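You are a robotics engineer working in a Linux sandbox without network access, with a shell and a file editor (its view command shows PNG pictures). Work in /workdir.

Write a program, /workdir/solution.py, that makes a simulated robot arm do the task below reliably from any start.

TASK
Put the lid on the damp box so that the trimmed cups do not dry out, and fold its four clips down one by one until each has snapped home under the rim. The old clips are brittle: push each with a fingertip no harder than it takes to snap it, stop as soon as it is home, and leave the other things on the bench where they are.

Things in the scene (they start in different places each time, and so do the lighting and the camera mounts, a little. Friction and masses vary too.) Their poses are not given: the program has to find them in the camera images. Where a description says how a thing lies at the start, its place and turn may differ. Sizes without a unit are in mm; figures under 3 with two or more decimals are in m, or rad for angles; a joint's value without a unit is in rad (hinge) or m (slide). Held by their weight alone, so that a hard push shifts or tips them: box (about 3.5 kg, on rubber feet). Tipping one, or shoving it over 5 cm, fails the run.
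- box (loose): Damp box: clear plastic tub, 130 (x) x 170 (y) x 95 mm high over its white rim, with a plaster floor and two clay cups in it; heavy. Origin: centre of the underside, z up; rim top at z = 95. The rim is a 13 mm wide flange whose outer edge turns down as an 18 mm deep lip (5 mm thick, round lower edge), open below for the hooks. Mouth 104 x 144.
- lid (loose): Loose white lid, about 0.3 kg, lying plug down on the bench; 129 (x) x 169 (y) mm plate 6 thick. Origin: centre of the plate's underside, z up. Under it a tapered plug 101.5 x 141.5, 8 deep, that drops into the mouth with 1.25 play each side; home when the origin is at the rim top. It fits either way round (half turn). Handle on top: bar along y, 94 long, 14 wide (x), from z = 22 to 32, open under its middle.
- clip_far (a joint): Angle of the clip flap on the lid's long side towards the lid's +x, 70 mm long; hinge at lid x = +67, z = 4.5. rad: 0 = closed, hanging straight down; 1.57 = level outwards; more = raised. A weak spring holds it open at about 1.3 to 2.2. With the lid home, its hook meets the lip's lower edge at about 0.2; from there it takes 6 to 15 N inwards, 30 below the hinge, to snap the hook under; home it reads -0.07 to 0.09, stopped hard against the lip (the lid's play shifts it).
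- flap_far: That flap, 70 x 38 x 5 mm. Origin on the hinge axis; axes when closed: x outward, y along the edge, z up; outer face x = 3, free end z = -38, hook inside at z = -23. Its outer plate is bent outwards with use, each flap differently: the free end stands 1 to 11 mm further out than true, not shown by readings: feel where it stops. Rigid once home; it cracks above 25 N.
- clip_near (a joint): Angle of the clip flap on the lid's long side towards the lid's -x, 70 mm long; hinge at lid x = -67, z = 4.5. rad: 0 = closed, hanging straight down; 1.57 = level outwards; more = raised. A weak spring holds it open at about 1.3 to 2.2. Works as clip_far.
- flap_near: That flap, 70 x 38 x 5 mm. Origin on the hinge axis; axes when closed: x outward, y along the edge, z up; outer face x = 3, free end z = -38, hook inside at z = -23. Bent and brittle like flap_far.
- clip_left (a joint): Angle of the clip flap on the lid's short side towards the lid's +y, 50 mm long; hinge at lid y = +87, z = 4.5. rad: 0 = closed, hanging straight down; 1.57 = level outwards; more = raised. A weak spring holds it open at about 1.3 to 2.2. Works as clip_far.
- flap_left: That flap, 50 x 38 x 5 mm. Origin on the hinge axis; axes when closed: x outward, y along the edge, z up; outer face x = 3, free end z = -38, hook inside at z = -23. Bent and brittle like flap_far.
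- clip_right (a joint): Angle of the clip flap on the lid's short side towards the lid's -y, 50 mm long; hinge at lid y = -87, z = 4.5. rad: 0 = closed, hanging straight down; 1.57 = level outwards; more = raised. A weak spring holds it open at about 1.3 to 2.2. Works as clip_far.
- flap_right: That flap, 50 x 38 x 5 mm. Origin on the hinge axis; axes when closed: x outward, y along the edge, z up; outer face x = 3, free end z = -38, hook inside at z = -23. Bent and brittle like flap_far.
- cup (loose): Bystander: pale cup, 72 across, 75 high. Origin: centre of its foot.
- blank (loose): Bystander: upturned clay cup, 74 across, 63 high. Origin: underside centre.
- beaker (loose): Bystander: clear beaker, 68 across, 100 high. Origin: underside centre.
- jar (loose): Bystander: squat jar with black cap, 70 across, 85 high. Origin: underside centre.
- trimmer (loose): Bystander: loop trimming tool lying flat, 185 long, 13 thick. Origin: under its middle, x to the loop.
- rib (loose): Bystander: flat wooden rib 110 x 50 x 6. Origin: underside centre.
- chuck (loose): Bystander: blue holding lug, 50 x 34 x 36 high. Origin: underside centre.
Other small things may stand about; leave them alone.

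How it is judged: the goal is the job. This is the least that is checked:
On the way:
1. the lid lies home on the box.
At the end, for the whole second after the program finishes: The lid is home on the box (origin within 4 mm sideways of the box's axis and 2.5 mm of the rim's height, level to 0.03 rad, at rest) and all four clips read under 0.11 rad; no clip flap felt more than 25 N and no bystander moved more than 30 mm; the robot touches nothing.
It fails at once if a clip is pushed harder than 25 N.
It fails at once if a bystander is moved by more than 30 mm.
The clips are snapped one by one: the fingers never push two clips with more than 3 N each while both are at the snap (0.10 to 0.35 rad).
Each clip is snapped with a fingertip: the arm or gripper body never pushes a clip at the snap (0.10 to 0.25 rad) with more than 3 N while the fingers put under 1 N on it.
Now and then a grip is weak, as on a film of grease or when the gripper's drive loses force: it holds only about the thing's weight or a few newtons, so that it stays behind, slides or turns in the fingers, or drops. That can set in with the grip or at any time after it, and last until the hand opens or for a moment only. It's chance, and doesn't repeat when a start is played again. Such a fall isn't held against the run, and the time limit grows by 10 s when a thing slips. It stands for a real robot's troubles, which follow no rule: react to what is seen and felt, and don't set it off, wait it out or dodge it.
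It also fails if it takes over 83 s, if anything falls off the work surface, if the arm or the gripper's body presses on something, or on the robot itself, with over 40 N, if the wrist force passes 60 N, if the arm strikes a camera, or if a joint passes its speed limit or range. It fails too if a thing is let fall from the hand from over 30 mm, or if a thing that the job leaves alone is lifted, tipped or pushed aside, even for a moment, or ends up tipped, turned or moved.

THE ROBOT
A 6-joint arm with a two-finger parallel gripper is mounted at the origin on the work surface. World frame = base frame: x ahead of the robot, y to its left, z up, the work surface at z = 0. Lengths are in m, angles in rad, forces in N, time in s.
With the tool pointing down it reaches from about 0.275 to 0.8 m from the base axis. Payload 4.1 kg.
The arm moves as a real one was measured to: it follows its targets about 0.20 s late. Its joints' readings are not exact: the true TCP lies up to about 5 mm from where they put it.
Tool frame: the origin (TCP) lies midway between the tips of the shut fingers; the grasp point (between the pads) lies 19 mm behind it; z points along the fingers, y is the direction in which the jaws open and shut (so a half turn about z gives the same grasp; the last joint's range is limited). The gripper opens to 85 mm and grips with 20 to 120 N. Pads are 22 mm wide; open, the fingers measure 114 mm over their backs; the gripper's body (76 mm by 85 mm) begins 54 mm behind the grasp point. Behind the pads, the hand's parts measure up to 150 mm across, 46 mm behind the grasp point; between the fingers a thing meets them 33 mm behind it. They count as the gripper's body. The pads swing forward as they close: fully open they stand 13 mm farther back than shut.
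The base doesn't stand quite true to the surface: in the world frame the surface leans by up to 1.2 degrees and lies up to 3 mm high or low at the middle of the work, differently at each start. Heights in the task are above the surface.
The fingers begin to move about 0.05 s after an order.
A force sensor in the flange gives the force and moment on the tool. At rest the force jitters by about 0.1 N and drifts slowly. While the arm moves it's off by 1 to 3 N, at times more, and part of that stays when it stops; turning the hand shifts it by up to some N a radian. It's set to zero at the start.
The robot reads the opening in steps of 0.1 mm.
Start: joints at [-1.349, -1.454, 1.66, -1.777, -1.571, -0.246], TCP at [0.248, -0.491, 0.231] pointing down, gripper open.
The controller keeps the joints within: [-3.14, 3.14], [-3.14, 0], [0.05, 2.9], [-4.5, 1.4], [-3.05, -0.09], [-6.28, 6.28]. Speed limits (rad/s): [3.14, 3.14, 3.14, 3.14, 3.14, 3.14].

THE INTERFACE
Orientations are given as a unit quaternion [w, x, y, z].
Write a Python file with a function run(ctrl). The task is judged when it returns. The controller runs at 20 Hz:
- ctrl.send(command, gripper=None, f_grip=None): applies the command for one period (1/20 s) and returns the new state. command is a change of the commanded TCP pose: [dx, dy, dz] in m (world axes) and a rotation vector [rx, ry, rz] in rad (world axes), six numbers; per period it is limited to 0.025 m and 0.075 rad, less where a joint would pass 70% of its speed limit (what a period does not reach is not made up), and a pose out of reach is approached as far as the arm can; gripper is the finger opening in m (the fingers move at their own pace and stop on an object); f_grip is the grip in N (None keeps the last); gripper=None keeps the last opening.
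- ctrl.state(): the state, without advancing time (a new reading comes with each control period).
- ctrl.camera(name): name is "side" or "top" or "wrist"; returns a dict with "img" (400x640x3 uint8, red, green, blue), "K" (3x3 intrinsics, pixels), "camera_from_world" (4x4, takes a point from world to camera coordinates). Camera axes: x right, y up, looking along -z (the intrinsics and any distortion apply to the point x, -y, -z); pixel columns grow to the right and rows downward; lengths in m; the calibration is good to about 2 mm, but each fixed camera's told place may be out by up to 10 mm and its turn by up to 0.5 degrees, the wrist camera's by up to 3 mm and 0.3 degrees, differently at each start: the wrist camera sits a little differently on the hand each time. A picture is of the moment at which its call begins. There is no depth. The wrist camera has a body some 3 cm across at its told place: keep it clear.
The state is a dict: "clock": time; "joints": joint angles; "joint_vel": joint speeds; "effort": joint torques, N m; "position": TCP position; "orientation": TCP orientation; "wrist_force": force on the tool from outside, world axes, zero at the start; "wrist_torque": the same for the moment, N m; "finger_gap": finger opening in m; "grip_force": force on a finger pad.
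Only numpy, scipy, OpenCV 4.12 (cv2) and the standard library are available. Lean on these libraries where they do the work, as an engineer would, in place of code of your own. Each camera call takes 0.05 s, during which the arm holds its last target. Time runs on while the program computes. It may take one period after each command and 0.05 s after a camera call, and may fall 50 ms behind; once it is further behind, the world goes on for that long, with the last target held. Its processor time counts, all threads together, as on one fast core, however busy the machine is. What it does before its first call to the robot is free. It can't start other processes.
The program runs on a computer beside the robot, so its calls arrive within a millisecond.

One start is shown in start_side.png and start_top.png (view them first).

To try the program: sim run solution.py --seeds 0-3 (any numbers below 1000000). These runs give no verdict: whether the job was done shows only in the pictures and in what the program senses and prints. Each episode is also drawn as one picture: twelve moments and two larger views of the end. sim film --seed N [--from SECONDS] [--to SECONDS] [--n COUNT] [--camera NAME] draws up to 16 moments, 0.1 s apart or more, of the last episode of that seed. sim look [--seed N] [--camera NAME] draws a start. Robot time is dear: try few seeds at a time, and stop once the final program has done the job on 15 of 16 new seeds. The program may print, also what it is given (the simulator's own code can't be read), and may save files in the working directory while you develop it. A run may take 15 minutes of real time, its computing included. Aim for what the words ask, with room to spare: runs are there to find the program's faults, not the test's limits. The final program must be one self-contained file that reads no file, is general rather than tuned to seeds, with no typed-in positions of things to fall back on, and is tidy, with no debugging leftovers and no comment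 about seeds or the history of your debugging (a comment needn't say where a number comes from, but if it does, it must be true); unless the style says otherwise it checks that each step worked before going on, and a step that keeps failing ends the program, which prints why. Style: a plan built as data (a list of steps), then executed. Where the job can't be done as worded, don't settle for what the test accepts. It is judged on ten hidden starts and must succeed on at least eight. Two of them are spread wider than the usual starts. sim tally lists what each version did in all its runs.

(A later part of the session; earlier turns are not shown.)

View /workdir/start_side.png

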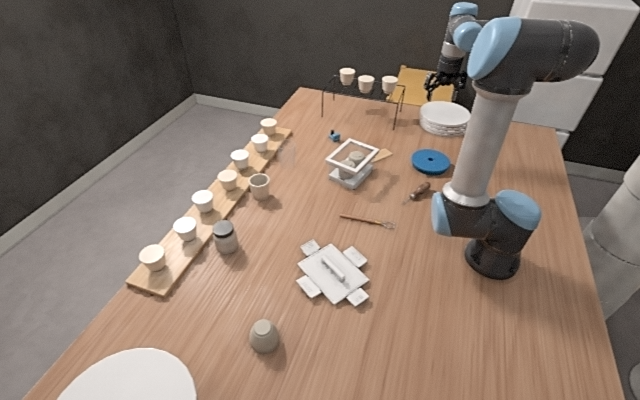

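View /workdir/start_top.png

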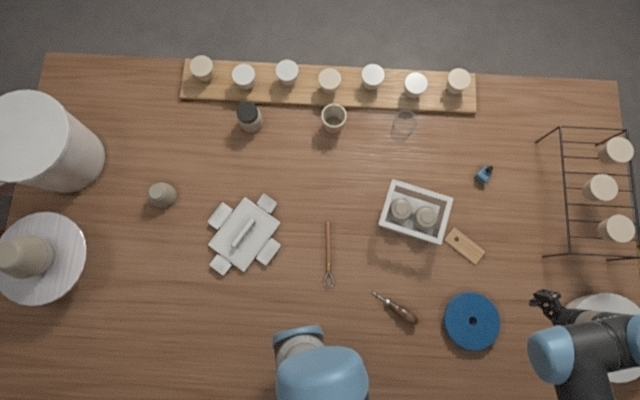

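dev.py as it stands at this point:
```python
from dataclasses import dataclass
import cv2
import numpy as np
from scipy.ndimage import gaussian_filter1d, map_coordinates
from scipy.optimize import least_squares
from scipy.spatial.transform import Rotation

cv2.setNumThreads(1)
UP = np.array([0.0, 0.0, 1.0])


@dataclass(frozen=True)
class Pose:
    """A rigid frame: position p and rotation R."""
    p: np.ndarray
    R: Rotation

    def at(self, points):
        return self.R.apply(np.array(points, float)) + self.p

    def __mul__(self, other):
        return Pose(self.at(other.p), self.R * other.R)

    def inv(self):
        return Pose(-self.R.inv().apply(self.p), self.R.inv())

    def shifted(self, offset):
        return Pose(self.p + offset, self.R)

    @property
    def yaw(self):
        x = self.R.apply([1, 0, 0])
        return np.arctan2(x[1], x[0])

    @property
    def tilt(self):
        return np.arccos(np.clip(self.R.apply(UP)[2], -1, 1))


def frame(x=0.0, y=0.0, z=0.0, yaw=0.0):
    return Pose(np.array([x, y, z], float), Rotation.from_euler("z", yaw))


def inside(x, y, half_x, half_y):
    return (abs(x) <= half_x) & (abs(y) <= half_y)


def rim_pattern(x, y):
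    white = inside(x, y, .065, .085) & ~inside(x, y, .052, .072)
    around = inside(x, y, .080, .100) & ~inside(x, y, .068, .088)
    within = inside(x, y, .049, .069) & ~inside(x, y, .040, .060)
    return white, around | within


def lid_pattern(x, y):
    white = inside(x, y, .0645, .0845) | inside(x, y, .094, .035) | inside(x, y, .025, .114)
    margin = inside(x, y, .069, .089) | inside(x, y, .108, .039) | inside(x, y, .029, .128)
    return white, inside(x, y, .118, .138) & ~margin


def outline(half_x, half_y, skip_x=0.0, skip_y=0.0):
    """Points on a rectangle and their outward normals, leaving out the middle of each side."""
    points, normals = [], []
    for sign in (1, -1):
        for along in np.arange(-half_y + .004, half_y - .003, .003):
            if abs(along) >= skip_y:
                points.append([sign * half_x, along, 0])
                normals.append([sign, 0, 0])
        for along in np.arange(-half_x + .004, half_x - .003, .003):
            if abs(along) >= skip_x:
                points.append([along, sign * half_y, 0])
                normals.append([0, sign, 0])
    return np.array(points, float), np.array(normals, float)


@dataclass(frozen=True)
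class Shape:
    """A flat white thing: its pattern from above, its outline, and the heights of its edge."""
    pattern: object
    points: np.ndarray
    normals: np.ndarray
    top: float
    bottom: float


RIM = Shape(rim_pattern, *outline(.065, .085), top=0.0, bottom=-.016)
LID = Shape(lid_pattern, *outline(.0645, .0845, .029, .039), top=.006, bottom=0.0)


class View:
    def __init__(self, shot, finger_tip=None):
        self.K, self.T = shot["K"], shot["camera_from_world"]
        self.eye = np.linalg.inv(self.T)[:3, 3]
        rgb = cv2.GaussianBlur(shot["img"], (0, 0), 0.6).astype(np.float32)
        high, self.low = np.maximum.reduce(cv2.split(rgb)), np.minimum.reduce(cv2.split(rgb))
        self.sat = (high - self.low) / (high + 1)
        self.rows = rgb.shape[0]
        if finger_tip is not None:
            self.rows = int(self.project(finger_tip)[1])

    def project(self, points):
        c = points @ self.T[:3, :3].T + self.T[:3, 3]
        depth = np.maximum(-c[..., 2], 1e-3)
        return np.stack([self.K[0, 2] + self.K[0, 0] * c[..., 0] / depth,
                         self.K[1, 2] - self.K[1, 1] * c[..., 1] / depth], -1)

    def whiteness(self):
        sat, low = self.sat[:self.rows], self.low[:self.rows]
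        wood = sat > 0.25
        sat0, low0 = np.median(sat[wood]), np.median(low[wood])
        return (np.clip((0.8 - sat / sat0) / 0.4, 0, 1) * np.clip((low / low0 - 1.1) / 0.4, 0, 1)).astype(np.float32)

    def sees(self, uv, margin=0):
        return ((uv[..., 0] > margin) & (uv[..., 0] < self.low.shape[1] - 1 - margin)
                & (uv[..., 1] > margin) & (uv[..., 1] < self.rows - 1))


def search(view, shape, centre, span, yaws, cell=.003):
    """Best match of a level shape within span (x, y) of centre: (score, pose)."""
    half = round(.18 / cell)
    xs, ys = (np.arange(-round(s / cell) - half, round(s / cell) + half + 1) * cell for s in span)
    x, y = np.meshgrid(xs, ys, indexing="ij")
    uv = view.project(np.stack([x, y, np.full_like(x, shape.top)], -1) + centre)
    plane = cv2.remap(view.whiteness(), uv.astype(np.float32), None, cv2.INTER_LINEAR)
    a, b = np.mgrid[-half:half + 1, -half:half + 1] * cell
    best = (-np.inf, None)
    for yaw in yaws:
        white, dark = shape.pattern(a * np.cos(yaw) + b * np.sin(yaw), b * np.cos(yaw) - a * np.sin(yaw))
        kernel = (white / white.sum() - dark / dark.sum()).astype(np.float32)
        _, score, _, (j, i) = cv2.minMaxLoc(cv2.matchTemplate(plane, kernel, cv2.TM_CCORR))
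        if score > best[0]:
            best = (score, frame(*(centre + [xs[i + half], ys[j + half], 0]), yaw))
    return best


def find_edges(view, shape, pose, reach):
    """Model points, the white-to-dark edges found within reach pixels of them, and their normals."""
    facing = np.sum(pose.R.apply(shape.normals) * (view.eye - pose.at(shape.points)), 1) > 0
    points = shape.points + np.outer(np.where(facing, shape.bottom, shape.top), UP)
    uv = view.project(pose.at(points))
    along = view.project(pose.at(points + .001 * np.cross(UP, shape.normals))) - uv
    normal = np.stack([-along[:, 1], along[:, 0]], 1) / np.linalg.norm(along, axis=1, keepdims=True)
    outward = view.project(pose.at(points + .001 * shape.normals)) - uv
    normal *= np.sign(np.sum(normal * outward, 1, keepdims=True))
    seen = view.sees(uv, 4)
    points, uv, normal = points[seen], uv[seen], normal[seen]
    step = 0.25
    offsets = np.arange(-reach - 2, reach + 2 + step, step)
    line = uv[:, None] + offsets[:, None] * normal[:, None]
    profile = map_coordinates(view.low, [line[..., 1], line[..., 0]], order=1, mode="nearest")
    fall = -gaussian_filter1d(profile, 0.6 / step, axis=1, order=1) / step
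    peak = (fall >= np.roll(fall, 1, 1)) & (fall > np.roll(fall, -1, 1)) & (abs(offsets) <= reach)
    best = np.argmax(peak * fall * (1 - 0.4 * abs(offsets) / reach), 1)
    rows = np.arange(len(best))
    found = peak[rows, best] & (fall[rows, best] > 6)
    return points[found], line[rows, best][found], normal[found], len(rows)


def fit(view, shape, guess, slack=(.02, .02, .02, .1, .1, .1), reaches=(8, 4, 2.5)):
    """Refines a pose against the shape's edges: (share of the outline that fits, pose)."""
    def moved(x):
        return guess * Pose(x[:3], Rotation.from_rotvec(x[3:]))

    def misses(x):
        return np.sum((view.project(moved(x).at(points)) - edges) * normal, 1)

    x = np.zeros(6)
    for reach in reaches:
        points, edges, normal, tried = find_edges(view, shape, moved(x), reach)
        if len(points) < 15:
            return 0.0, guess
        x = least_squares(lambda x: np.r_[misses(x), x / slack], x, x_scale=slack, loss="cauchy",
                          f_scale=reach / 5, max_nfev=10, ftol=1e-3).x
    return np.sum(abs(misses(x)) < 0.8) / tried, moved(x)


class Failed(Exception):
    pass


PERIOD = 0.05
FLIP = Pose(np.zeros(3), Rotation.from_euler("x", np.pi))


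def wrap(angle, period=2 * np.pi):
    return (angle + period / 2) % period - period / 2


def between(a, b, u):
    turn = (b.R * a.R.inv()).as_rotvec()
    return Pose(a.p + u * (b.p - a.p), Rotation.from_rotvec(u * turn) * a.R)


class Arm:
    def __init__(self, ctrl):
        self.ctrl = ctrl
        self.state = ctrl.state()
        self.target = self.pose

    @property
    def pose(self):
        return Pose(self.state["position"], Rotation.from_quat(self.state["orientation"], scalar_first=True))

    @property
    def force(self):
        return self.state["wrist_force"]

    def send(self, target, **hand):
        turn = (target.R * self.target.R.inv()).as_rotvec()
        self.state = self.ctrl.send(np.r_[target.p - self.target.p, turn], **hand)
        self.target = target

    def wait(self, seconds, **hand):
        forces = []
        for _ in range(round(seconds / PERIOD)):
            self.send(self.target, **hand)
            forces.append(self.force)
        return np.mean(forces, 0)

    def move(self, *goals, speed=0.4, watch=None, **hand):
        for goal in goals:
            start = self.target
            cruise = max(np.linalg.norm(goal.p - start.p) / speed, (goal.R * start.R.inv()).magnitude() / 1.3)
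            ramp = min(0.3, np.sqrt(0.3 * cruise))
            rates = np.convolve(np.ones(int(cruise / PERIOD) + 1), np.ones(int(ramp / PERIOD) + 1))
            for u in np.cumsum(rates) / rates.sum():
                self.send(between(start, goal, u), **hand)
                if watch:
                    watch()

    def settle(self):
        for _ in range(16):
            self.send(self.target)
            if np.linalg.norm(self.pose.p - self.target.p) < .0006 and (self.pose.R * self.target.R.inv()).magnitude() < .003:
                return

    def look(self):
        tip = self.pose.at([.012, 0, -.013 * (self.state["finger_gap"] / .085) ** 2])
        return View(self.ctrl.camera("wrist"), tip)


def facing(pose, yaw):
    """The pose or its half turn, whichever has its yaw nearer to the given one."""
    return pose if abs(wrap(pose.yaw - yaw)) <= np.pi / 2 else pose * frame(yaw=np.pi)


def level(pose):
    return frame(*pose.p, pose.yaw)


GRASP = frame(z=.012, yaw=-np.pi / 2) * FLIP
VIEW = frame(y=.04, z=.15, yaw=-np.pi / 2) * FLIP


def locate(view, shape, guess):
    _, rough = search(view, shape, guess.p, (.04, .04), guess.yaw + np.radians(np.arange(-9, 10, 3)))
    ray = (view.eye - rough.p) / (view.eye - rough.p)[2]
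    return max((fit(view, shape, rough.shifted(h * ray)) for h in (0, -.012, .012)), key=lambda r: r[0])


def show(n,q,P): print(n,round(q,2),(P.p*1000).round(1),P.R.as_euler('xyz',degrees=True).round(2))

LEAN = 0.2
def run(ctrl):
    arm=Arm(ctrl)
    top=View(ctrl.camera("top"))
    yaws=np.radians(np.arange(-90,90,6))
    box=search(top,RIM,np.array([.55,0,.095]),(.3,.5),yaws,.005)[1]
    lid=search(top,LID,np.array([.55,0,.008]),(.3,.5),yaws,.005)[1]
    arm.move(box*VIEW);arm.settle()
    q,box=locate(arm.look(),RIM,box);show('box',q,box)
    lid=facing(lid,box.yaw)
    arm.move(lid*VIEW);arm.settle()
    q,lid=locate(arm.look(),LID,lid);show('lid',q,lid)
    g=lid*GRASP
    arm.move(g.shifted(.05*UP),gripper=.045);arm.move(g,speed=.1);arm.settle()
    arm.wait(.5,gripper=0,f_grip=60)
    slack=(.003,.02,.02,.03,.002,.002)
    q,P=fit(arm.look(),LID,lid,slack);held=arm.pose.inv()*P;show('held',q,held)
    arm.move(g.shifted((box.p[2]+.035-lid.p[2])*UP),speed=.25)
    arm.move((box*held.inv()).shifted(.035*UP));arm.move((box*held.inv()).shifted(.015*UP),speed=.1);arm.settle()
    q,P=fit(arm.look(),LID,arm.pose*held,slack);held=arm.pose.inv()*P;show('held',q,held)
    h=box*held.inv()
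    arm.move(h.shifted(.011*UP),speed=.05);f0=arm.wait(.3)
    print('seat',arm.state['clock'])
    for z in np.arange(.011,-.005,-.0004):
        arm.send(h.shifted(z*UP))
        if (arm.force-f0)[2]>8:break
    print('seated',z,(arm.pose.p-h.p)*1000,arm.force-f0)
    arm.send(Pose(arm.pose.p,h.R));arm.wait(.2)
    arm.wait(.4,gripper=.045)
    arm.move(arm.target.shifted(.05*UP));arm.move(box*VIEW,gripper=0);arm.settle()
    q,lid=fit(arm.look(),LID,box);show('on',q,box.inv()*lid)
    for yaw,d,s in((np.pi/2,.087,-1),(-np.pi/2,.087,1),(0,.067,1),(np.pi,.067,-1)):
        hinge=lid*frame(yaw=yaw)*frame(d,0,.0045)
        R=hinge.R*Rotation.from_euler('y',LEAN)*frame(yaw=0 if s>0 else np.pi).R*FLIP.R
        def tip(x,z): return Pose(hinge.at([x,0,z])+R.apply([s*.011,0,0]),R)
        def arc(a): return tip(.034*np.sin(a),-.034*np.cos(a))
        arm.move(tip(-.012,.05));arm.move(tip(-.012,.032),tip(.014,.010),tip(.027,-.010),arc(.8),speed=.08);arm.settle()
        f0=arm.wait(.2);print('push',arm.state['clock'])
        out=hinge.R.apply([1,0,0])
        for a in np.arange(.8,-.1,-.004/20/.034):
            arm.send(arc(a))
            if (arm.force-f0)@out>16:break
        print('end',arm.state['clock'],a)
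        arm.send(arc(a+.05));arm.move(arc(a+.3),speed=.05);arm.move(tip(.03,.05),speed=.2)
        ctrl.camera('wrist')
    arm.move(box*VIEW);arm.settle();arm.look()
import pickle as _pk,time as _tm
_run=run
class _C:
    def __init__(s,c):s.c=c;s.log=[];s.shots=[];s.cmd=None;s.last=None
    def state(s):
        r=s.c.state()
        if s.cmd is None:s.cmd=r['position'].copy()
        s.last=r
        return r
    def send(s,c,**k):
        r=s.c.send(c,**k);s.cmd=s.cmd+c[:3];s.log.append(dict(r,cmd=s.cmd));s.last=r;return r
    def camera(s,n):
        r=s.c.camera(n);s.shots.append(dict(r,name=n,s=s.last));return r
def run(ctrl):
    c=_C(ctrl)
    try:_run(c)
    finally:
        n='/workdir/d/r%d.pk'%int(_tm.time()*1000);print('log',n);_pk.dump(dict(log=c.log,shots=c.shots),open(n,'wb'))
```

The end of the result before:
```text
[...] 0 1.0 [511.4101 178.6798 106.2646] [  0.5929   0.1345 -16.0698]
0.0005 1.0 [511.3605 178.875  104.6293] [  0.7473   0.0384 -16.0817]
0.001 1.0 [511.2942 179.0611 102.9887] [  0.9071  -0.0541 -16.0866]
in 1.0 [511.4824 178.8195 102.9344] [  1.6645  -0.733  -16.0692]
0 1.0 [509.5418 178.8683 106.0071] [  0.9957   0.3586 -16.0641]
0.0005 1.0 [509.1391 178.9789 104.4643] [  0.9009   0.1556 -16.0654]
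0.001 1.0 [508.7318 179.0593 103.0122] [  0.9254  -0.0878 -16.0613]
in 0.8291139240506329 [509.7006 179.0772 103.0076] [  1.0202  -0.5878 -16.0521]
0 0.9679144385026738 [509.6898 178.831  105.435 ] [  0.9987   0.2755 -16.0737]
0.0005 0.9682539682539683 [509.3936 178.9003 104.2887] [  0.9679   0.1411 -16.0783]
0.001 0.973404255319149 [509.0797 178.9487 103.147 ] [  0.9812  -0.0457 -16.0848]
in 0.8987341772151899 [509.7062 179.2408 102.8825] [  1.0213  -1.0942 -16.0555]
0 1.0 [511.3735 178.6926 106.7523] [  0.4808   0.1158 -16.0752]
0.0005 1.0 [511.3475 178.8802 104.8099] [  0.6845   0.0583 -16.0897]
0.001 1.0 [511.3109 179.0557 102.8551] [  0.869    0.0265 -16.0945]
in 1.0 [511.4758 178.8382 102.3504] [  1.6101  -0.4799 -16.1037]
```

```bash
cd /workdir; cat > solution.py <<'E'
"""Puts the lid on the damp box and snaps its four clips home, one by one.

The top camera says roughly where things are. The wrist camera measures the rim, the lid and
the lid in the hand, so that its own mounting error cancels. Each clip is pushed by feel.
The job is the list PLAN at the end of this file. Units are m, rad, N and s.
"""
from dataclasses import dataclass
from typing import Callable, Optional

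import cv2
import numpy as np
from scipy.ndimage import gaussian_filter1d, map_coordinates
from scipy.optimize import least_squares
from scipy.spatial.transform import Rotation

cv2.setNumThreads(1)


class Failed(Exception):
    """A step did not work; the message says why."""


# ---------------------------------------------------------------- geometry

X, Y, UP = np.eye(3)


@dataclass(frozen=True)
class Pose:
    """A rigid frame: position p and rotation R."""
    p: np.ndarray
    R: Rotation

    def at(self, points):
        return self.R.apply(np.array(points, float)) + self.p

    def __mul__(self, other):
        return Pose(self.at(other.p), self.R * other.R)

    def inv(self):
        return Pose(-self.R.inv().apply(self.p), self.R.inv())

    def shifted(self, offset):
        return Pose(self.p + offset, self.R)

    def at_height(self, z):
        return self.shifted((z - self.p[2]) * UP)

    def gap_to(self, other):
        """Distance and angle to another pose."""
        return np.linalg.norm(other.p - self.p), (other.R * self.R.inv()).magnitude()

    @property
    def yaw(self):
        x, y, _ = self.R.apply(X)
        return np.arctan2(y, x)

    @property
    def tilt(self):
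        return np.arccos(np.clip(self.R.apply(UP)[2], -1, 1))


def frame(x=0.0, y=0.0, z=0.0, yaw=0.0):
    return Pose(np.array([x, y, z], float), Rotation.from_euler("z", yaw))


def turn(rotvec):
    return Pose(np.zeros(3), Rotation.from_rotvec(rotvec))


def between(a, b, share):
    rotvec = (b.R * a.R.inv()).as_rotvec()
    return Pose(a.p + share * (b.p - a.p), Rotation.from_rotvec(share * rotvec) * a.R)


def facing(pose, direction):
    """The pose or its half turn about z, whichever has its x axis along the direction."""
    return pose if pose.R.apply(X) @ direction >= 0 else pose * frame(yaw=np.pi)


# ---------------------------------------------------------------- vision

def inside(x, y, half_x, half_y):
    return (abs(x) <= half_x) & (abs(y) <= half_y)


def rim_pattern(x, y):
    """Where the rim, seen from above, is white, and where its surroundings are not."""
    white = inside(x, y, .065, .085) & ~inside(x, y, .052, .072)
    around = inside(x, y, .080, .100) & ~inside(x, y, .068, .088)
    within = inside(x, y, .049, .069) & ~inside(x, y, .040, .060)
    return white, around | within


def lid_pattern(x, y):
    """The same for the lid with its flaps open."""
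    white = inside(x, y, .0645, .0845) | inside(x, y, .094, .035) | inside(x, y, .025, .114)
    margin = inside(x, y, .069, .089) | inside(x, y, .108, .039) | inside(x, y, .029, .128)
    return white, inside(x, y, .118, .138) & ~margin


def outline(half_x, half_y, skip_x=0.0, skip_y=0.0):
    """Points on a rectangle and their outward normals, leaving out the middle of each side."""
    points, normals = [], []
    for out, along, distance, half, skip in ((X, Y, half_x, half_y, skip_y), (Y, X, half_y, half_x, skip_x)):
        for offset in np.arange(-half + .004, half - .003, .003):
            if abs(offset) >= skip:
                points += [offset * along + distance * out, offset * along - distance * out]
                normals += [out, -out]
    return np.array(points), np.array(normals)


@dataclass(frozen=True)
class Shape:
    """A flat white thing: its pattern, its outline, and the heights of its edge's top and bottom."""
    pattern: Callable
    points: np.ndarray
    normals: np.ndarray
    top: float
    bottom: float


# The box's frame is kept at the rim top, where the lid's origin belongs.
# In pictures the rim's outline measures 1 mm more all round than the box's stated size.
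RIM = Shape(rim_pattern, *outline(.066, .086), top=0.0, bottom=-.016)
LID = Shape(lid_pattern, *outline(.0645, .0845, .029, .039), top=.006, bottom=0.0)


class View:
    """One picture. Edges are sought only above the finger tip, if one is given."""

    def __init__(self, shot, finger_tip=None):
        self.K, self.T = shot["K"], shot["camera_from_world"]
        self.eye = np.linalg.inv(self.T)[:3, 3]
        channels = cv2.split(cv2.GaussianBlur(shot["img"], (0, 0), 0.6).astype(np.float32))
        high, self.low = np.maximum.reduce(channels), np.minimum.reduce(channels)
        saturation = (high - self.low) / (high + 1)
        wood = (saturation > 0.25) & (high > 40)
        wood[1::2] = False
        pale = np.clip((0.8 - saturation / np.median(saturation[wood])) / 0.4, 0, 1)
        bright = np.clip((self.low / np.median(self.low[wood]) - 1.1) / 0.4, 0, 1)
        self.white = (pale * bright).astype(np.float32)
        self.last_row = high.shape[0] - 1 if finger_tip is None else self.project(finger_tip)[1]

    def project(self, points):
        c = points @ self.T[:3, :3].T + self.T[:3, 3]
        depth = np.maximum(-c[..., 2], 1e-3)
        return np.stack([self.K[0, 2] + self.K[0, 0] * c[..., 0] / depth,
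                         self.K[1, 2] - self.K[1, 1] * c[..., 1] / depth], -1)

    def whiteness(self, pose, x, y, z):
        """The whiteness seen at a grid of points x, y at height z in a frame."""
        points = np.stack([x, y, np.full_like(x, z)], -1) @ pose.R.as_matrix().T + pose.p
        return cv2.remap(self.white, self.project(points).astype(np.float32), None, cv2.INTER_LINEAR)

    def slide(self, pose, z):
        """The pose moved along its line of sight to height z."""
        ray = self.eye - pose.p
        return pose.shifted(ray * (z - pose.p[2]) / ray[2])


def grid(half_x, half_y, cell):
    nx, ny = round(half_x / cell), round(half_y / cell)
    return np.mgrid[-nx:nx + 1, -ny:ny + 1] * cell


def kernel(shape, x, y, yaw=0.0):
    white, dark = shape.pattern(x * np.cos(yaw) + y * np.sin(yaw), y * np.cos(yaw) - x * np.sin(yaw))
    return (white / white.sum() - dark / dark.sum()).astype(np.float32)


def search(view, shape, planes, span, yaws, cell):
    """Template matching: the best (score, pose) in each plane, within span (x, y) of its origin."""
    half = round(.17 / cell)
    kernels = [kernel(shape, *grid(half * cell, half * cell, cell), yaw) for yaw in yaws]
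    x, y = grid(span[0] + half * cell, span[1] + half * cell, cell)
    matches = []
    for plane in planes:
        picture = view.whiteness(plane, x, y, shape.top)
        scores = np.array([cv2.matchTemplate(picture, k, cv2.TM_CCORR) for k in kernels])
        k, i, j = np.unravel_index(scores.argmax(), scores.shape)
        matches.append((scores.max(), plane * frame(x[i + half, 0], y[0, j + half], 0, yaws[k])))
    return sorted(matches, key=lambda match: -match[0])


def find_edges(view, shape, pose, reach):
    """Outline points with a white-to-dark edge within reach pixels, those edges, and their normals."""
    side_seen = np.sum(pose.R.apply(shape.normals) * (view.eye - pose.at(shape.points)), 1) > 0
    points = shape.points + np.outer(np.where(side_seen, shape.bottom, shape.top), UP)
    uv = view.project(pose.at(points))
    along = view.project(pose.at(points + .001 * np.cross(UP, shape.normals))) - uv
    normals = np.stack([-along[:, 1], along[:, 0]], 1) / np.linalg.norm(along, axis=1, keepdims=True)
    step = 0.25
    offsets = np.arange(-reach - 2, reach + 2 + step, step)
    lines = uv[:, None] + offsets[:, None] * normals[:, None]
    profiles = map_coordinates(view.low, [lines[..., 1], lines[..., 0]], order=1, mode="nearest")
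    fall = -gaussian_filter1d(profiles, 0.6 / step, axis=1, order=1) / step
    fall *= (fall >= np.roll(fall, 1, 1)) & (fall > np.roll(fall, -1, 1)) & (abs(offsets) <= reach)
    best = np.arange(len(uv)), np.argmax(fall * (1 - 0.4 * abs(offsets) / reach), 1)
    found = (fall[best] > 5) & np.all((uv > 2) & (uv < [view.low.shape[1] - 3, view.last_row]), 1)
    return points[found], lines[best][found], normals[found]


def fit(view, shape, guess, slack=(.02, .02, .02, .1, .1, .1), reaches=(8, 4, 2.5)):
    """Refines a pose on the shape's edges: (share of the outline that fits, pose).

    slack is how far the guess may be out: along and about each of its own axes.
    """
    def moved(x):
        return guess * Pose(x[:3], Rotation.from_rotvec(x[3:]))

    def misses(x):
        return np.sum((view.project(moved(x).at(points)) - edges) * normals, 1)

    x = np.zeros(6)
    for reach in reaches:
        points, edges, normals = find_edges(view, shape, moved(x), reach)
        if len(points) < 15:
            return 0.0, guess
        x = least_squares(lambda x: np.r_[misses(x), x / slack], x, x_scale=slack, loss="cauchy",
                          f_scale=reach / 5, max_nfev=10, ftol=1e-3).x
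    return np.sum(abs(misses(x)) < 0.8) / len(shape.points), moved(x)


def best_of(results):
    return max(results, key=lambda result: result[0])


def locate_level(view, shape, guess):
    """(share, pose) of a shape that lies about level near the guess."""
    _, rough = search(view, shape, [guess], (.04, .04), np.radians(np.arange(-9, 10, 3)), .003)[0]
    return best_of(fit(view, shape, view.slide(rough, rough.p[2] + dz)) for dz in (0, -.012, .012))


def locate_fallen_lid(view, guess, bench):
    """(share, pose) of a lid near the guess that may lean on something or lie on the box."""
    slopes = [np.zeros(3)] + [tilt * frame(yaw=heading).at(X) for tilt in (.3, .6, .9)
                              for heading in np.arange(8) * np.pi / 4]
    planes = [view.slide(frame(*guess.p), bench + height) * turn(slope)
              for slope in slopes for height in (.015, .06, .10)]
    matches = search(view, LID, planes, (.08, .08), np.radians(np.arange(-90, 90, 10)), .007)
    fits = [fit(view, LID, pose, (.03, .03, .05, .4, .4, .2), (14, 9, 5, 2.5)) for _, pose in matches[:20]]
    x, y = grid(.14, .14, .004)
    pattern = kernel(LID, x, y)
    return max(fits, key=lambda f: f[0] + np.sum(pattern * view.whiteness(f[1], x, y, LID.top)))


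# ---------------------------------------------------------------- the arm

PERIOD = 0.05
TURN_RATE = 1.2
SENSOR_TO_TIP = 0.26


class Arm:
    """Keeps the commanded pose, and moves it smoothly."""

    def __init__(self, ctrl):
        self.ctrl = ctrl
        self.state = ctrl.state()
        self.target = self.pose

    @property
    def pose(self):
        return Pose(self.state["position"], Rotation.from_quat(self.state["orientation"], scalar_first=True))

    @property
    def gap(self):
        return self.state["finger_gap"]

    @property
    def wrench(self):
        return np.r_[self.state["wrist_force"], self.state["wrist_torque"]]

    def send(self, target, **hand):
        rotvec = (target.R * self.target.R.inv()).as_rotvec()
        self.state = self.ctrl.send(np.r_[target.p - self.target.p, rotvec], **hand)
        self.target = target

    def wait(self, seconds, **hand):
        """Holds still, and returns the mean wrench."""
        readings = []
        for _ in range(round(seconds / PERIOD)):
            self.send(self.target, **hand)
            readings.append(self.wrench)
        return np.mean(readings, 0)

    def halt(self):
        """Takes the command back to where the arm is, so that it doesn't run on."""
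        self.move(self.pose, speed=0.5, ramp=0.0)

    def move(self, *goals, speed=0.4, ramp=0.3, watch=None, **hand):
        """Moves in straight lines through the goals, calling watch each period."""
        for goal in goals:
            start = self.target
            distance, angle = start.gap_to(goal)
            cruise = max(distance / speed, angle / TURN_RATE)
            rates = np.convolve(np.ones(int(cruise / PERIOD) + 1), np.ones(int(min(ramp, cruise) / PERIOD) + 1))
            for share in np.cumsum(rates) / rates.sum():
                self.send(between(start, goal, share), **hand)
                if watch:
                    watch()

    def settle(self, watch=None):
        """Waits for the arm to arrive, and makes up for motion that the controller cut short."""
        goal = self.target
        for _ in range(2):
            for _ in range(16):
                self.send(goal)
                if watch:
                    watch()
                distance, angle = self.pose.gap_to(goal)
                if distance < .0006 and angle < .003:
                    return
            if distance < .002 and angle < .01:
                return
            self.target = self.pose
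            self.move(goal, speed=0.2, watch=watch)
        raise Failed("the arm can't reach its target")

    def guard(self, limit):
        """A watch that stops the arm if the force changes by more than the limit."""
        zero = self.wrench

        def watch():
            if np.linalg.norm((self.wrench - zero)[:3]) > limit:
                self.halt()
                raise Failed("the hand ran into something")
        return watch

    def lower_to_touch(self, floor, speed):
        """Goes down until the load rests on something, yielding sideways; False if it never does."""
        zero = self.wait(0.2)
        while self.target.p[2] > floor:
            force = (self.wrench - zero)[:3]
            if force[2] > 6:
                self.halt()
                return True
            sideways = np.sign(force) * np.clip(abs(force) - 2, 0, 4) * [1, 1, 0]
            self.send(self.target.shifted(PERIOD * (.001 * sideways - speed * UP)))
        return False

    def look(self):
        tip = self.pose.at([.012, 0, -.013 * (self.gap / .085) ** 2])
        return View(self.ctrl.camera("wrist"), tip)

    def look_from(self, pose, **hand):
        self.move(pose, **hand)
        self.settle()
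        return self.look()


# ---------------------------------------------------------------- the job

RIM_HEIGHT, PLUG_DEPTH = .095, .008
POINTING_DOWN = turn(np.pi * X)
GRASP = frame(z=.012, yaw=-np.pi / 2) * POINTING_DOWN               # the hand in the lid's frame
VIEWPOINT = frame(y=.042, z=.165, yaw=-np.pi / 2) * POINTING_DOWN   # shows a whole rim or lid
OPEN, AROUND_HANDLE, GRIP = .085, .045, 80
EMPTY_GAP = .007        # fingers closer than this have lost the handle
CARRY_HEIGHT = .032     # of the lid over the rim

HALF_PAD = .011
LEAN = 0.2              # the hand leans away from the box, so that only the finger tip touches a flap
PUSH_RADIUS = .034      # from a hinge to the finger tip
PUSH_FROM, PUSH_TO = 0.78, -0.25    # angles about the hinge that cover any flap's snap and stop
PUSH_LIMIT = 18.0


@dataclass(frozen=True)
class Clip:
    name: str
    heading: float      # of its side, in the lid's frame
    distance: float     # of its hinge from the lid's centre

    def hinge(self, lid):
        """The hinge's frame: x outward, y along the edge, z up."""
        return lid * frame(yaw=self.heading) * frame(self.distance, 0, .0045)


CLIPS = [Clip("left", np.pi / 2, .087), Clip("right", -np.pi / 2, .087),
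         Clip("far", 0.0, .067), Clip("near", np.pi, .067)]


class Job:
    """The arm, and what is known about the scene."""

    def __init__(self, ctrl):
        self.ctrl = ctrl
        self.arm = Arm(ctrl)
        self.park = self.arm.pose   # leaves the top camera a clear view
        self.box = None
        self.bare_view = None       # of the box without its lid
        self.lid = None
        self.lid_in_hand = None
        self.lid_disturbed = False
        self.snapped = set()

    def lid_is_home(self):
        offset = self.box.inv() * facing(self.lid, self.box.R.apply(X))
        return np.hypot(*offset.p[:2]) < .0035 and abs(offset.p[2]) < .0025 and offset.R.magnitude() < .035


def spot(view, shape, heights):
    """Searches the arm's working area for a level shape: (score, pose)."""
    planes = [frame(.52, 0, z) for z in heights]
    return search(view, shape, planes, (.32, .52), np.radians(np.arange(-90, 90, 6)), .005)[0]


def survey(job):
    """Finds the lid, and the first time the box, roughly in the top camera."""
    arm = job.arm
    if arm.target.gap_to(job.park)[0] > .01:
        arm.move(arm.target.at_height(max(arm.target.p[2], job.park.p[2])))
        arm.move(job.park, gripper=OPEN)
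    view = View(job.ctrl.camera("top"))
    if job.bare_view is None:
        score, job.box = spot(view, RIM, [RIM_HEIGHT])
        if score < 0.4:
            raise Failed("the top camera doesn't show the box")
    score, job.lid = spot(view, LID, [PLUG_DEPTH, RIM_HEIGHT / 2, RIM_HEIGHT] if job.lid_disturbed else [PLUG_DEPTH])
    if score < 0.35:
        raise Failed("the top camera doesn't show the lid")


def measure_box(job):
    for _ in range(3):
        view = job.arm.look_from(job.box * VIEWPOINT)
        share, box = locate_level(view, RIM, job.box)
        if share > 0.5:
            job.box = box
        if share > 0.85 and box.tilt < .06:
            job.bare_view = view
            return
    raise Failed("the rim's outline doesn't fit the picture")


def measure_lid(job):
    arm, along_box = job.arm, job.box.R.apply(X)
    lid = facing(job.lid, along_box)
    if job.lid_disturbed:
        view = arm.look_from((lid * VIEWPOINT).at_height(job.box.p[2] + .17))
        share, lid = locate_fallen_lid(view, lid, job.box.p[2] - RIM_HEIGHT)
        if share < 0.4 or lid.tilt > 1.15:
            raise Failed("the lid doesn't lie so that it can be picked up")
        lid = facing(lid, along_box)
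    share, lid = locate_level(arm.look_from(lid * VIEWPOINT), LID, lid)
    if share < (0.45 if job.lid_disturbed else 0.75):
        job.lid_disturbed = True
        raise Failed("the lid's outline doesn't fit the picture")
    job.lid = lid


def carrying_watch(arm):
    guard = arm.guard(25)

    def watch():
        guard()
        if arm.gap < EMPTY_GAP:
            raise Failed("the lid slipped out of the fingers")
    return watch


def measure_lid_in_hand(job):
    """The pads keep the handle square, but it can slide and pitch between them."""
    arm = job.arm
    view, expected = arm.look(), arm.pose * job.lid_in_hand
    slack = (.003, .02, .02, .1, .003, .003)
    share, lid = fit(view, LID, expected, slack)
    if share < 0.45:
        share, lid = best_of(fit(view, LID, expected * frame(z=.027 - drop) * turn(pitch * X) * frame(z=-.027), slack)
                             for drop in (0, .008, .016) for pitch in np.linspace(-.45, .45, 7))
    if share < 0.35:
        raise Failed("the lid isn't seen in the hand")
    job.lid_in_hand = arm.pose.inv() * lid


def grasp_lid(job):
    arm = job.arm
    job.lid_disturbed = True
    arm.move(job.lid * frame(z=.045) * GRASP, gripper=AROUND_HANDLE)
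    guard = arm.guard(12)
    arm.move(job.lid * GRASP, speed=0.07, watch=guard)
    arm.settle(guard)
    arm.wait(0.5, gripper=0.0, f_grip=GRIP)
    job.lid_in_hand = GRASP.inv()
    if not EMPTY_GAP < arm.gap < .018:
        raise Failed("the fingers didn't close on the handle")


def lift_lid(job):
    arm, watch = job.arm, carrying_watch(job.arm)
    height = job.box.p[2] + CARRY_HEIGHT + .12 * np.sin(job.lid.tilt)
    arm.move(job.lid.at_height(max(height, job.lid.p[2] + .02)) * GRASP, speed=0.25, watch=watch)
    arm.settle(watch)
    measure_lid_in_hand(job)
    slid, turned = job.lid_in_hand.gap_to(GRASP.inv())
    if slid > .010 or turned > 0.15:
        raise Failed("the lid slid in the fingers")


def carry_lid(job):
    """Brings the plug just over the mouth, however the lid sits in the hand."""
    arm, watch = job.arm, carrying_watch(job.arm)
    for height, speed in ((CARRY_HEIGHT, 0.4), (PLUG_DEPTH + .004, 0.08)):
        arm.move(job.box * frame(z=height) * job.lid_in_hand.inv(), speed=speed, watch=watch)
        arm.settle(watch)
        measure_lid_in_hand(job)
    arm.move(job.box * frame(z=PLUG_DEPTH + .002) * job.lid_in_hand.inv(), speed=0.03, watch=watch)
    arm.settle(watch)


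def let_go(job):
    """Opens the hand and draws it back."""
    arm = job.arm
    arm.wait(0.4, gripper=AROUND_HANDLE)
    arm.move(arm.target * frame(z=-.045), speed=0.2)
    job.lid_in_hand = None


def seat_lid(job):
    arm = job.arm
    seated = job.box * job.lid_in_hand.inv()
    arm.lower_to_touch(seated.p[2] - .005, speed=.008)
    let_go(job)


def check_lid_home(job):
    share, job.lid = locate_level(job.arm.look_from(job.box * VIEWPOINT, gripper=OPEN), LID, job.box)
    if share < 0.6 or not job.lid_is_home():
        raise Failed("the lid isn't home on the box")


def recover_lid(job):
    """Sets down whatever is still held, and frees the hand."""
    arm = job.arm
    if job.lid_in_hand is not None and arm.gap > EMPTY_GAP:
        over_box = inside(*job.box.inv().at(arm.target.p)[:2], .075, .095)
        arm.lower_to_touch(job.box.p[2] + (.007 if over_box else .012 - RIM_HEIGHT), speed=.03)
    let_go(job)


def push_until_home(arm, on_arc, outward):
    """Pushes a flap along its arc by feel: the force rises, falls as the hook snaps, and rises at the stop.

    The push is read from the wrist's moment, which is much steadier than its force.
    """
    zero = arm.wait(0.2)
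    axis = np.cross(arm.target.R.apply(UP), outward)
    angle, peak, peak_angle, trough = PUSH_FROM, 0.0, PUSH_FROM, None
    while angle > PUSH_TO:
        load = arm.wrench - zero
        push = load[3:] @ axis / SENSOR_TO_TIP
        if max(push, np.linalg.norm(load[:3])) > PUSH_LIMIT:
            raise Failed("the clip stopped without a snap")
        if trough is not None:
            trough = min(trough, push)
            if push > trough + 0.6:
                return peak
        elif push > peak:
            peak, peak_angle = push, angle
        elif peak > 2 and push < 0.65 * peak and angle < peak_angle - .04:
            trough = push
        speed = .0025 if trough is not None else .004 if peak > 1.2 else .007
        angle -= speed * PERIOD / PUSH_RADIUS
        arm.send(on_arc(angle))
    raise Failed("no snap and stop were felt")


def snap_clip(job, clip):
    """Folds a flap down with the edge of the shut finger tips, and pushes it home."""
    arm, hinge = job.arm, clip.hinge(job.lid)
    outward = hinge.R.apply(X)
    # Either edge of the fingers will do: keep the camera away from the base, and turn the hand little.
    camera_side = job.lid.p * [1, 1, 0] / np.hypot(*job.lid.p[:2]) + 0.7 * job.box.R.apply(-Y)
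    hand = (facing(hinge * turn(LEAN * Y), camera_side) * POINTING_DOWN).R
    edge_to_tcp = HALF_PAD * (hinge * turn(LEAN * Y)).R.apply(X)

    def edge_at(x, z):
        return Pose(hinge.at([x, 0, z]) + edge_to_tcp, hand)

    def on_arc(angle):
        return edge_at(PUSH_RADIUS * np.sin(angle), -PUSH_RADIUS * np.cos(angle))

    arm.move(edge_at(-.012, .055), gripper=0.0)
    arm.settle()
    guard = arm.guard(10)
    try:
        arm.move(edge_at(-.012, .032), edge_at(.012, .010), edge_at(.022, -.008), on_arc(PUSH_FROM),
                 speed=0.07, ramp=0.1, watch=guard)
        arm.settle(guard)
        peak = push_until_home(arm, on_arc, outward)
    finally:
        arm.send(arm.pose.shifted(.002 * outward))
        arm.move(edge_at(.023, hinge.inv().at(arm.target.p - edge_to_tcp)[2]), speed=0.05, ramp=0.1)
        arm.move(edge_at(.023, .055), speed=0.2)
    job.snapped.add(clip)
    print(f"clip {clip.name} snapped at {peak:.1f} N")


def check_clips(job):
    """Looks whether a flap has sprung back: it would show white where the bare box's view doesn't."""
    check_lid_home(job)
    view = job.arm.look()
    x, y = grid(.002, .018, .001)
    for clip in CLIPS:
        beside = clip.hinge(job.lid) * frame(.019)
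        white, before = (v.whiteness(beside, x, y, .002).mean() for v in (view, job.bare_view))
        if white - before > 0.5:
            job.snapped.discard(clip)
    still_open = [clip.name for clip in CLIPS if clip not in job.snapped]
    if still_open:
        raise Failed("still open: " + ", ".join(still_open))


# ---------------------------------------------------------------- the plan

@dataclass(frozen=True)
class Step:
    """action(job, *args) raises Failed unless it worked; recover(job) then runs, and the plan
    goes back to the step named back_to (by default this one). A step is skipped if done(job)."""
    name: str
    action: Callable
    args: tuple = ()
    done: Optional[Callable] = None
    recover: Optional[Callable] = None
    back_to: Optional[str] = None
    tries: int = 3


def lid_step(name, action):
    return Step(name, action, done=Job.lid_is_home, recover=recover_lid, back_to="survey", tries=4)


def clip_step(clip):
    return Step(f"snap clip {clip.name}", snap_clip, (clip,), done=lambda job: clip in job.snapped, tries=2)


PLAN = [
    Step("survey", survey),
    Step("measure box", measure_box, done=lambda job: job.bare_view is not None, back_to="survey"),
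    Step("measure lid", measure_lid, back_to="survey"),
    lid_step("grasp lid", grasp_lid),
    lid_step("lift lid", lift_lid),
    lid_step("carry lid", carry_lid),
    lid_step("seat lid", seat_lid),
    Step("check lid", check_lid_home, back_to="measure lid"),
    *map(clip_step, CLIPS),
    Step("check clips", check_clips, back_to="check lid"),
]


def execute(plan, job):
    names = [step.name for step in plan]
    failures = dict.fromkeys(names, 0)
    index = 0
    while index < len(plan):
        step = plan[index]
        index += 1
        if step.done and step.done(job):
            continue
        try:
            step.action(job, *step.args)
        except Failed as reason:
            failures[step.name] += 1
            print(f"{job.arm.state['clock']:.1f} s: '{step.name}' failed: {reason}")
            if step.recover:
                step.recover(job)
            if failures[step.name] >= step.tries:
                print(f"giving up: '{step.name}' failed {step.tries} times")
                return
            index = names.index(step.back_to or step.name)
    print("done: the lid is home and its four clips are snapped")


def run(ctrl):
    execute(PLAN, Job(ctrl))
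E
cat > trace.py <<'E'
def _show(P): return '%s %s'%((P.p*1000).round(1),P.R.as_euler('xyz',degrees=True).round(1))
np.set_printoptions(suppress=True,precision=2)
def _wrapf(n,post):
    f=globals()[n]
    def g(*a,**k):
        r=f(*a,**k);post(r,*a);return r
    globals()[n]=g
_wrapf('locate_level',lambda r,*a:print('  level',round(r[0],2),_show(r[1])))
_wrapf('locate_fallen_lid',lambda r,*a:print('  fallen',round(r[0],2),_show(r[1])))
_wrapf('spot',lambda r,*a:print('  spot',round(r[0],2),_show(r[1])))
_wrapf('measure_lid_in_hand',lambda r,j:print('  inhand',round(j.arm.state['clock'],1),_show(GRASP*j.lid_in_hand),round(j.arm.state['grip_force'])))
_wrapf('let_go',lambda r,j:print('  letgo',round(j.arm.state['clock'],1),_show(j.box.inv()*j.arm.target*frame(z=.045)*GRASP.inv())))
_pu=push_until_home
def push_until_home(arm,on_arc,o):
    t=arm.state['clock'];r=_pu(arm,on_arc,o)
    a=min(np.arange(-.3,.8,.01),key=lambda a:on_arc(a).gap_to(arm.pose)[0])
    print('  push %.2f %.2f home at %.2f'%(t,arm.state['clock'],a),o.round(3).tolist());return r
E
cat solution.py trace.py wrap.py > dev.py; sim run dev.py --seeds 1-3
```

```text
seed 1: ran (87.16 s, 3.11 s of it while the program computed)
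  peaks (forces smoothed over 0.04 s; joint_speed as a share of its limit): {'wrist_N': 43.81, 'joint_speed': 0.45}
  printed:
      spot 0.71 [ 460. -270.   95.] [ 0.  0. 18.]
      spot 0.98 [610. 140.   8.] [  0.   0. -84.]
      level 1.0 [ 470.1 -279.4   98.9] [ 0.5  0.9 16. ]
      level 1.0 [618.6 131.9   9.7] [ 0.9 -0.4 96.8]
      inhand 7.0 [ 2.5 -0.4 -0.5] [0.2 0.  0.2] 78
      inhand 9.0 [  2.7   7.1 -15.4] [-0.2  0.   0.2] 78
      inhand 9.7 [  2.9   7.  -15.3] [-0.1  0.  -0. ] 78
      letgo 13.0 [-2.7 -7.2 10.1] [ 0.1 -0.   0. ]
      level 0.87 [ 471.5 -285.   106.6] [-2.5 -6.2 16.6]
    14.0 s: 'check lid' failed: the lid isn't home on the box
      fallen 1.0 [ 472.6 -285.8  103.9] [-2.8  0.7 16.3]
      level 1.0 [ 472.6 -285.7  103.5] [-2.6  0.8 16.3]
    18.7 s: 'lift lid' failed: the hand ran into something
      letgo 20.2 [-0.2 -6.8  7.5] [-3.1 -0.   0.2]
      spot 0.97 [ 465. -275.   95.] [ 0.  0. 18.]
      fallen 0.89 [ 475.  -284.4  105.9] [-1.6 -2.  17.2]
      level 0.87 [ 474.8 -284.6  105.9] [-1.6 -2.5 17.2]
    27.1 s: 'lift lid' failed: the lid slipped out of the fingers
      letgo 28.0 [ 2.5 -5.9 38.4] [-2.2 -3.4  1.3]
      spot 0.96 [ 465. -275.   95.] [ 0.  0. 18.]
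      fallen 0.98 [ 477.2 -283.9  106.4] [-1.8 -3.1 17.7]
      level 0.93 [ 474.5 -282.8  117.3] [-5.8  2.6 16.6]
      inhand 35.2 [  1.3   6.2 -18.4] [ 6.2 -0.1  0.5] 78
    35.2 s: 'lift lid' failed: the lid slid in the fingers
      letgo 37.5 [ 3.  -4.3 18.5] [-6.4  1.7  0.6]
      spot 0.95 [ 470. -275.   95.] [ 0.  0. 18.]
      fallen 1.0 [ 479.3 -283.4  106.4] [-1.9 -3.5 17.2]
      level 0.97 [ 479.3 -283.6  106.7] [-1.7 -3.5 17.2]
      inhand 44.7 [ 0.8 -0.4 -0.2] [ 0.8 -0.   0.1] 78
      inhand 45.3 [ 0.8 -0.4 -0.2] [ 0.8 -0.   0.1] 78
      inhand 46.1 [ 0.8 -0.3 -0.2] [0.8 0.  0.1] 78
      letgo 48.6 [-1.1  0.3  2.8] [-0.8  0.1 -0.2]
      level 1.0 [ 470.9 -279.3  100.9] [ 0.5  0.7 16. ]
      push 52.76 57.26 home at 0.07 [-0.276, 0.961, 0.01]
    clip left snapped at 5.9 N
      push 61.86 65.71 home at 0.20 [0.276, -0.961, -0.01]
    clip right snapped at 5.0 N
      push 70.96 75.31 home at 0.12 [0.961, 0.276, -0.013]
    clip far snapped at 8.7 N
      push 79.76 82.71 home at 0.36 [-0.961, -0.276, 0.013]
    clip near snapped at 2.7 N
      level 1.0 [ 470.9 -279.2  100.8] [ 0.4  1.1 16.1]
    done: the lid is home and its four clips are snapped
    log /workdir/d/r1799217857225.pk
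seed 2: ran (50.6 s)
  peaks (forces smoothed over 0.04 s; joint_speed as a share of its limit): {'wrist_N': 15.28, 'joint_speed': 0.52}
  printed:
      spot 0.78 [470. 165.  95.] [  0.   0. -12.]
      spot 0.97 [ 540. -225.    8.] [ 0.  0. 36.]
      level 1.0 [459.4 166.1  98.2] [  1.    0.  -13.7]
      level 1.0 [ 530.6 -226.2    6.9] [ 0.6 -0.3 34.3]
      inhand 7.8 [ 0.9 -0.3 -1. ] [ 0.4 -0.   0. ] 78
      inhand 9.6 [ 0.8 -0.2 -0.8] [ 0.3 -0.  -0. ] 78
      inhand 10.4 [ 0.7 -0.3 -0.9] [ 0.1 -0.  -0. ] 78
      letgo 13.3 [-0.7  0.1  1.2] [-0.2  0.  -0. ]
      level 1.0 [458.8 166.2  99.5] [  0.2   0.3 -13.6]
      push 17.45 20.95 home at 0.30 [0.236, 0.972, 0.003]
    clip left snapped at 5.9 N
      push 25.40 29.15 home at 0.23 [-0.236, -0.972, -0.003]
    clip right snapped at 4.6 N
      push 34.40 37.65 home at 0.32 [0.972, -0.236, -0.005]
    clip far snapped at 5.1 N
      push 42.00 46.05 home at 0.18 [-0.972, 0.236, 0.005]
    clip near snapped at 5.4 N
      level 1.0 [458.8 166.1  99.5] [  0.2   0.3 -13.7]
    done: the lid is home and its four clips are snapped
    log /workdir/d/r1799217792304.pk
seed 3: ran (50.74 s, 0.09 s of it while the program computed)
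  peaks (forces smoothed over 0.04 s; joint_speed as a share of its limit): {'wrist_N': 11.07, 'joint_speed': 0.58}
  printed:
      spot 0.83 [ 540. -210.   95.] [0. 0. 0.]
      spot 0.98 [480. 220.   8.] [  0.   0. -84.]
      level 1.0 [ 540.8 -204.8   94.6] [ 0.3 -1.3  3.3]
      level 1.0 [477.5 223.6   9.1] [  1.3   0.3 -85.2]
      inhand 7.3 [ 1.   1.5 -1.6] [-0.2 -0.   0. ] 78
      inhand 9.4 [ 1.3  0.1 -1.5] [-0.1 -0.  -0.1] 78
      inhand 10.3 [ 0.8  0.5 -1.4] [-0.1 -0.   0.3] 78
      letgo 13.2 [-1.2 -0.5  1.5] [ 0.1  0.1 -0.3]
      level 0.9 [ 541.1 -204.5   95.8] [ 0.2 -1.3  3. ]
      push 17.39 21.19 home at 0.22 [-0.053, 0.999, 0.003]
    clip left snapped at 5.7 N
      push 25.69 29.49 home at 0.20 [0.053, -0.999, -0.003]
    clip right snapped at 5.8 N
      push 34.74 38.79 home at 0.18 [0.998, 0.053, 0.023]
    clip far snapped at 7.5 N
      push 43.19 46.29 home at 0.35 [-0.998, -0.053, -0.023]
    clip near snapped at 4.7 N
      level 0.95 [ 541.1 -204.5   95.7] [ 0.2 -1.2  3. ]
    done: the lid is home and its four clips are snapped
    log /workdir/d/r1799217791007.pk
seed 1 drawn, picture: /workdir/pics/film_7_1.png
seed 2 drawn, picture: /workdir/pics/film_7_2.png
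seed 3 drawn, picture: /workdir/pics/film_7_3.png
3 run
```

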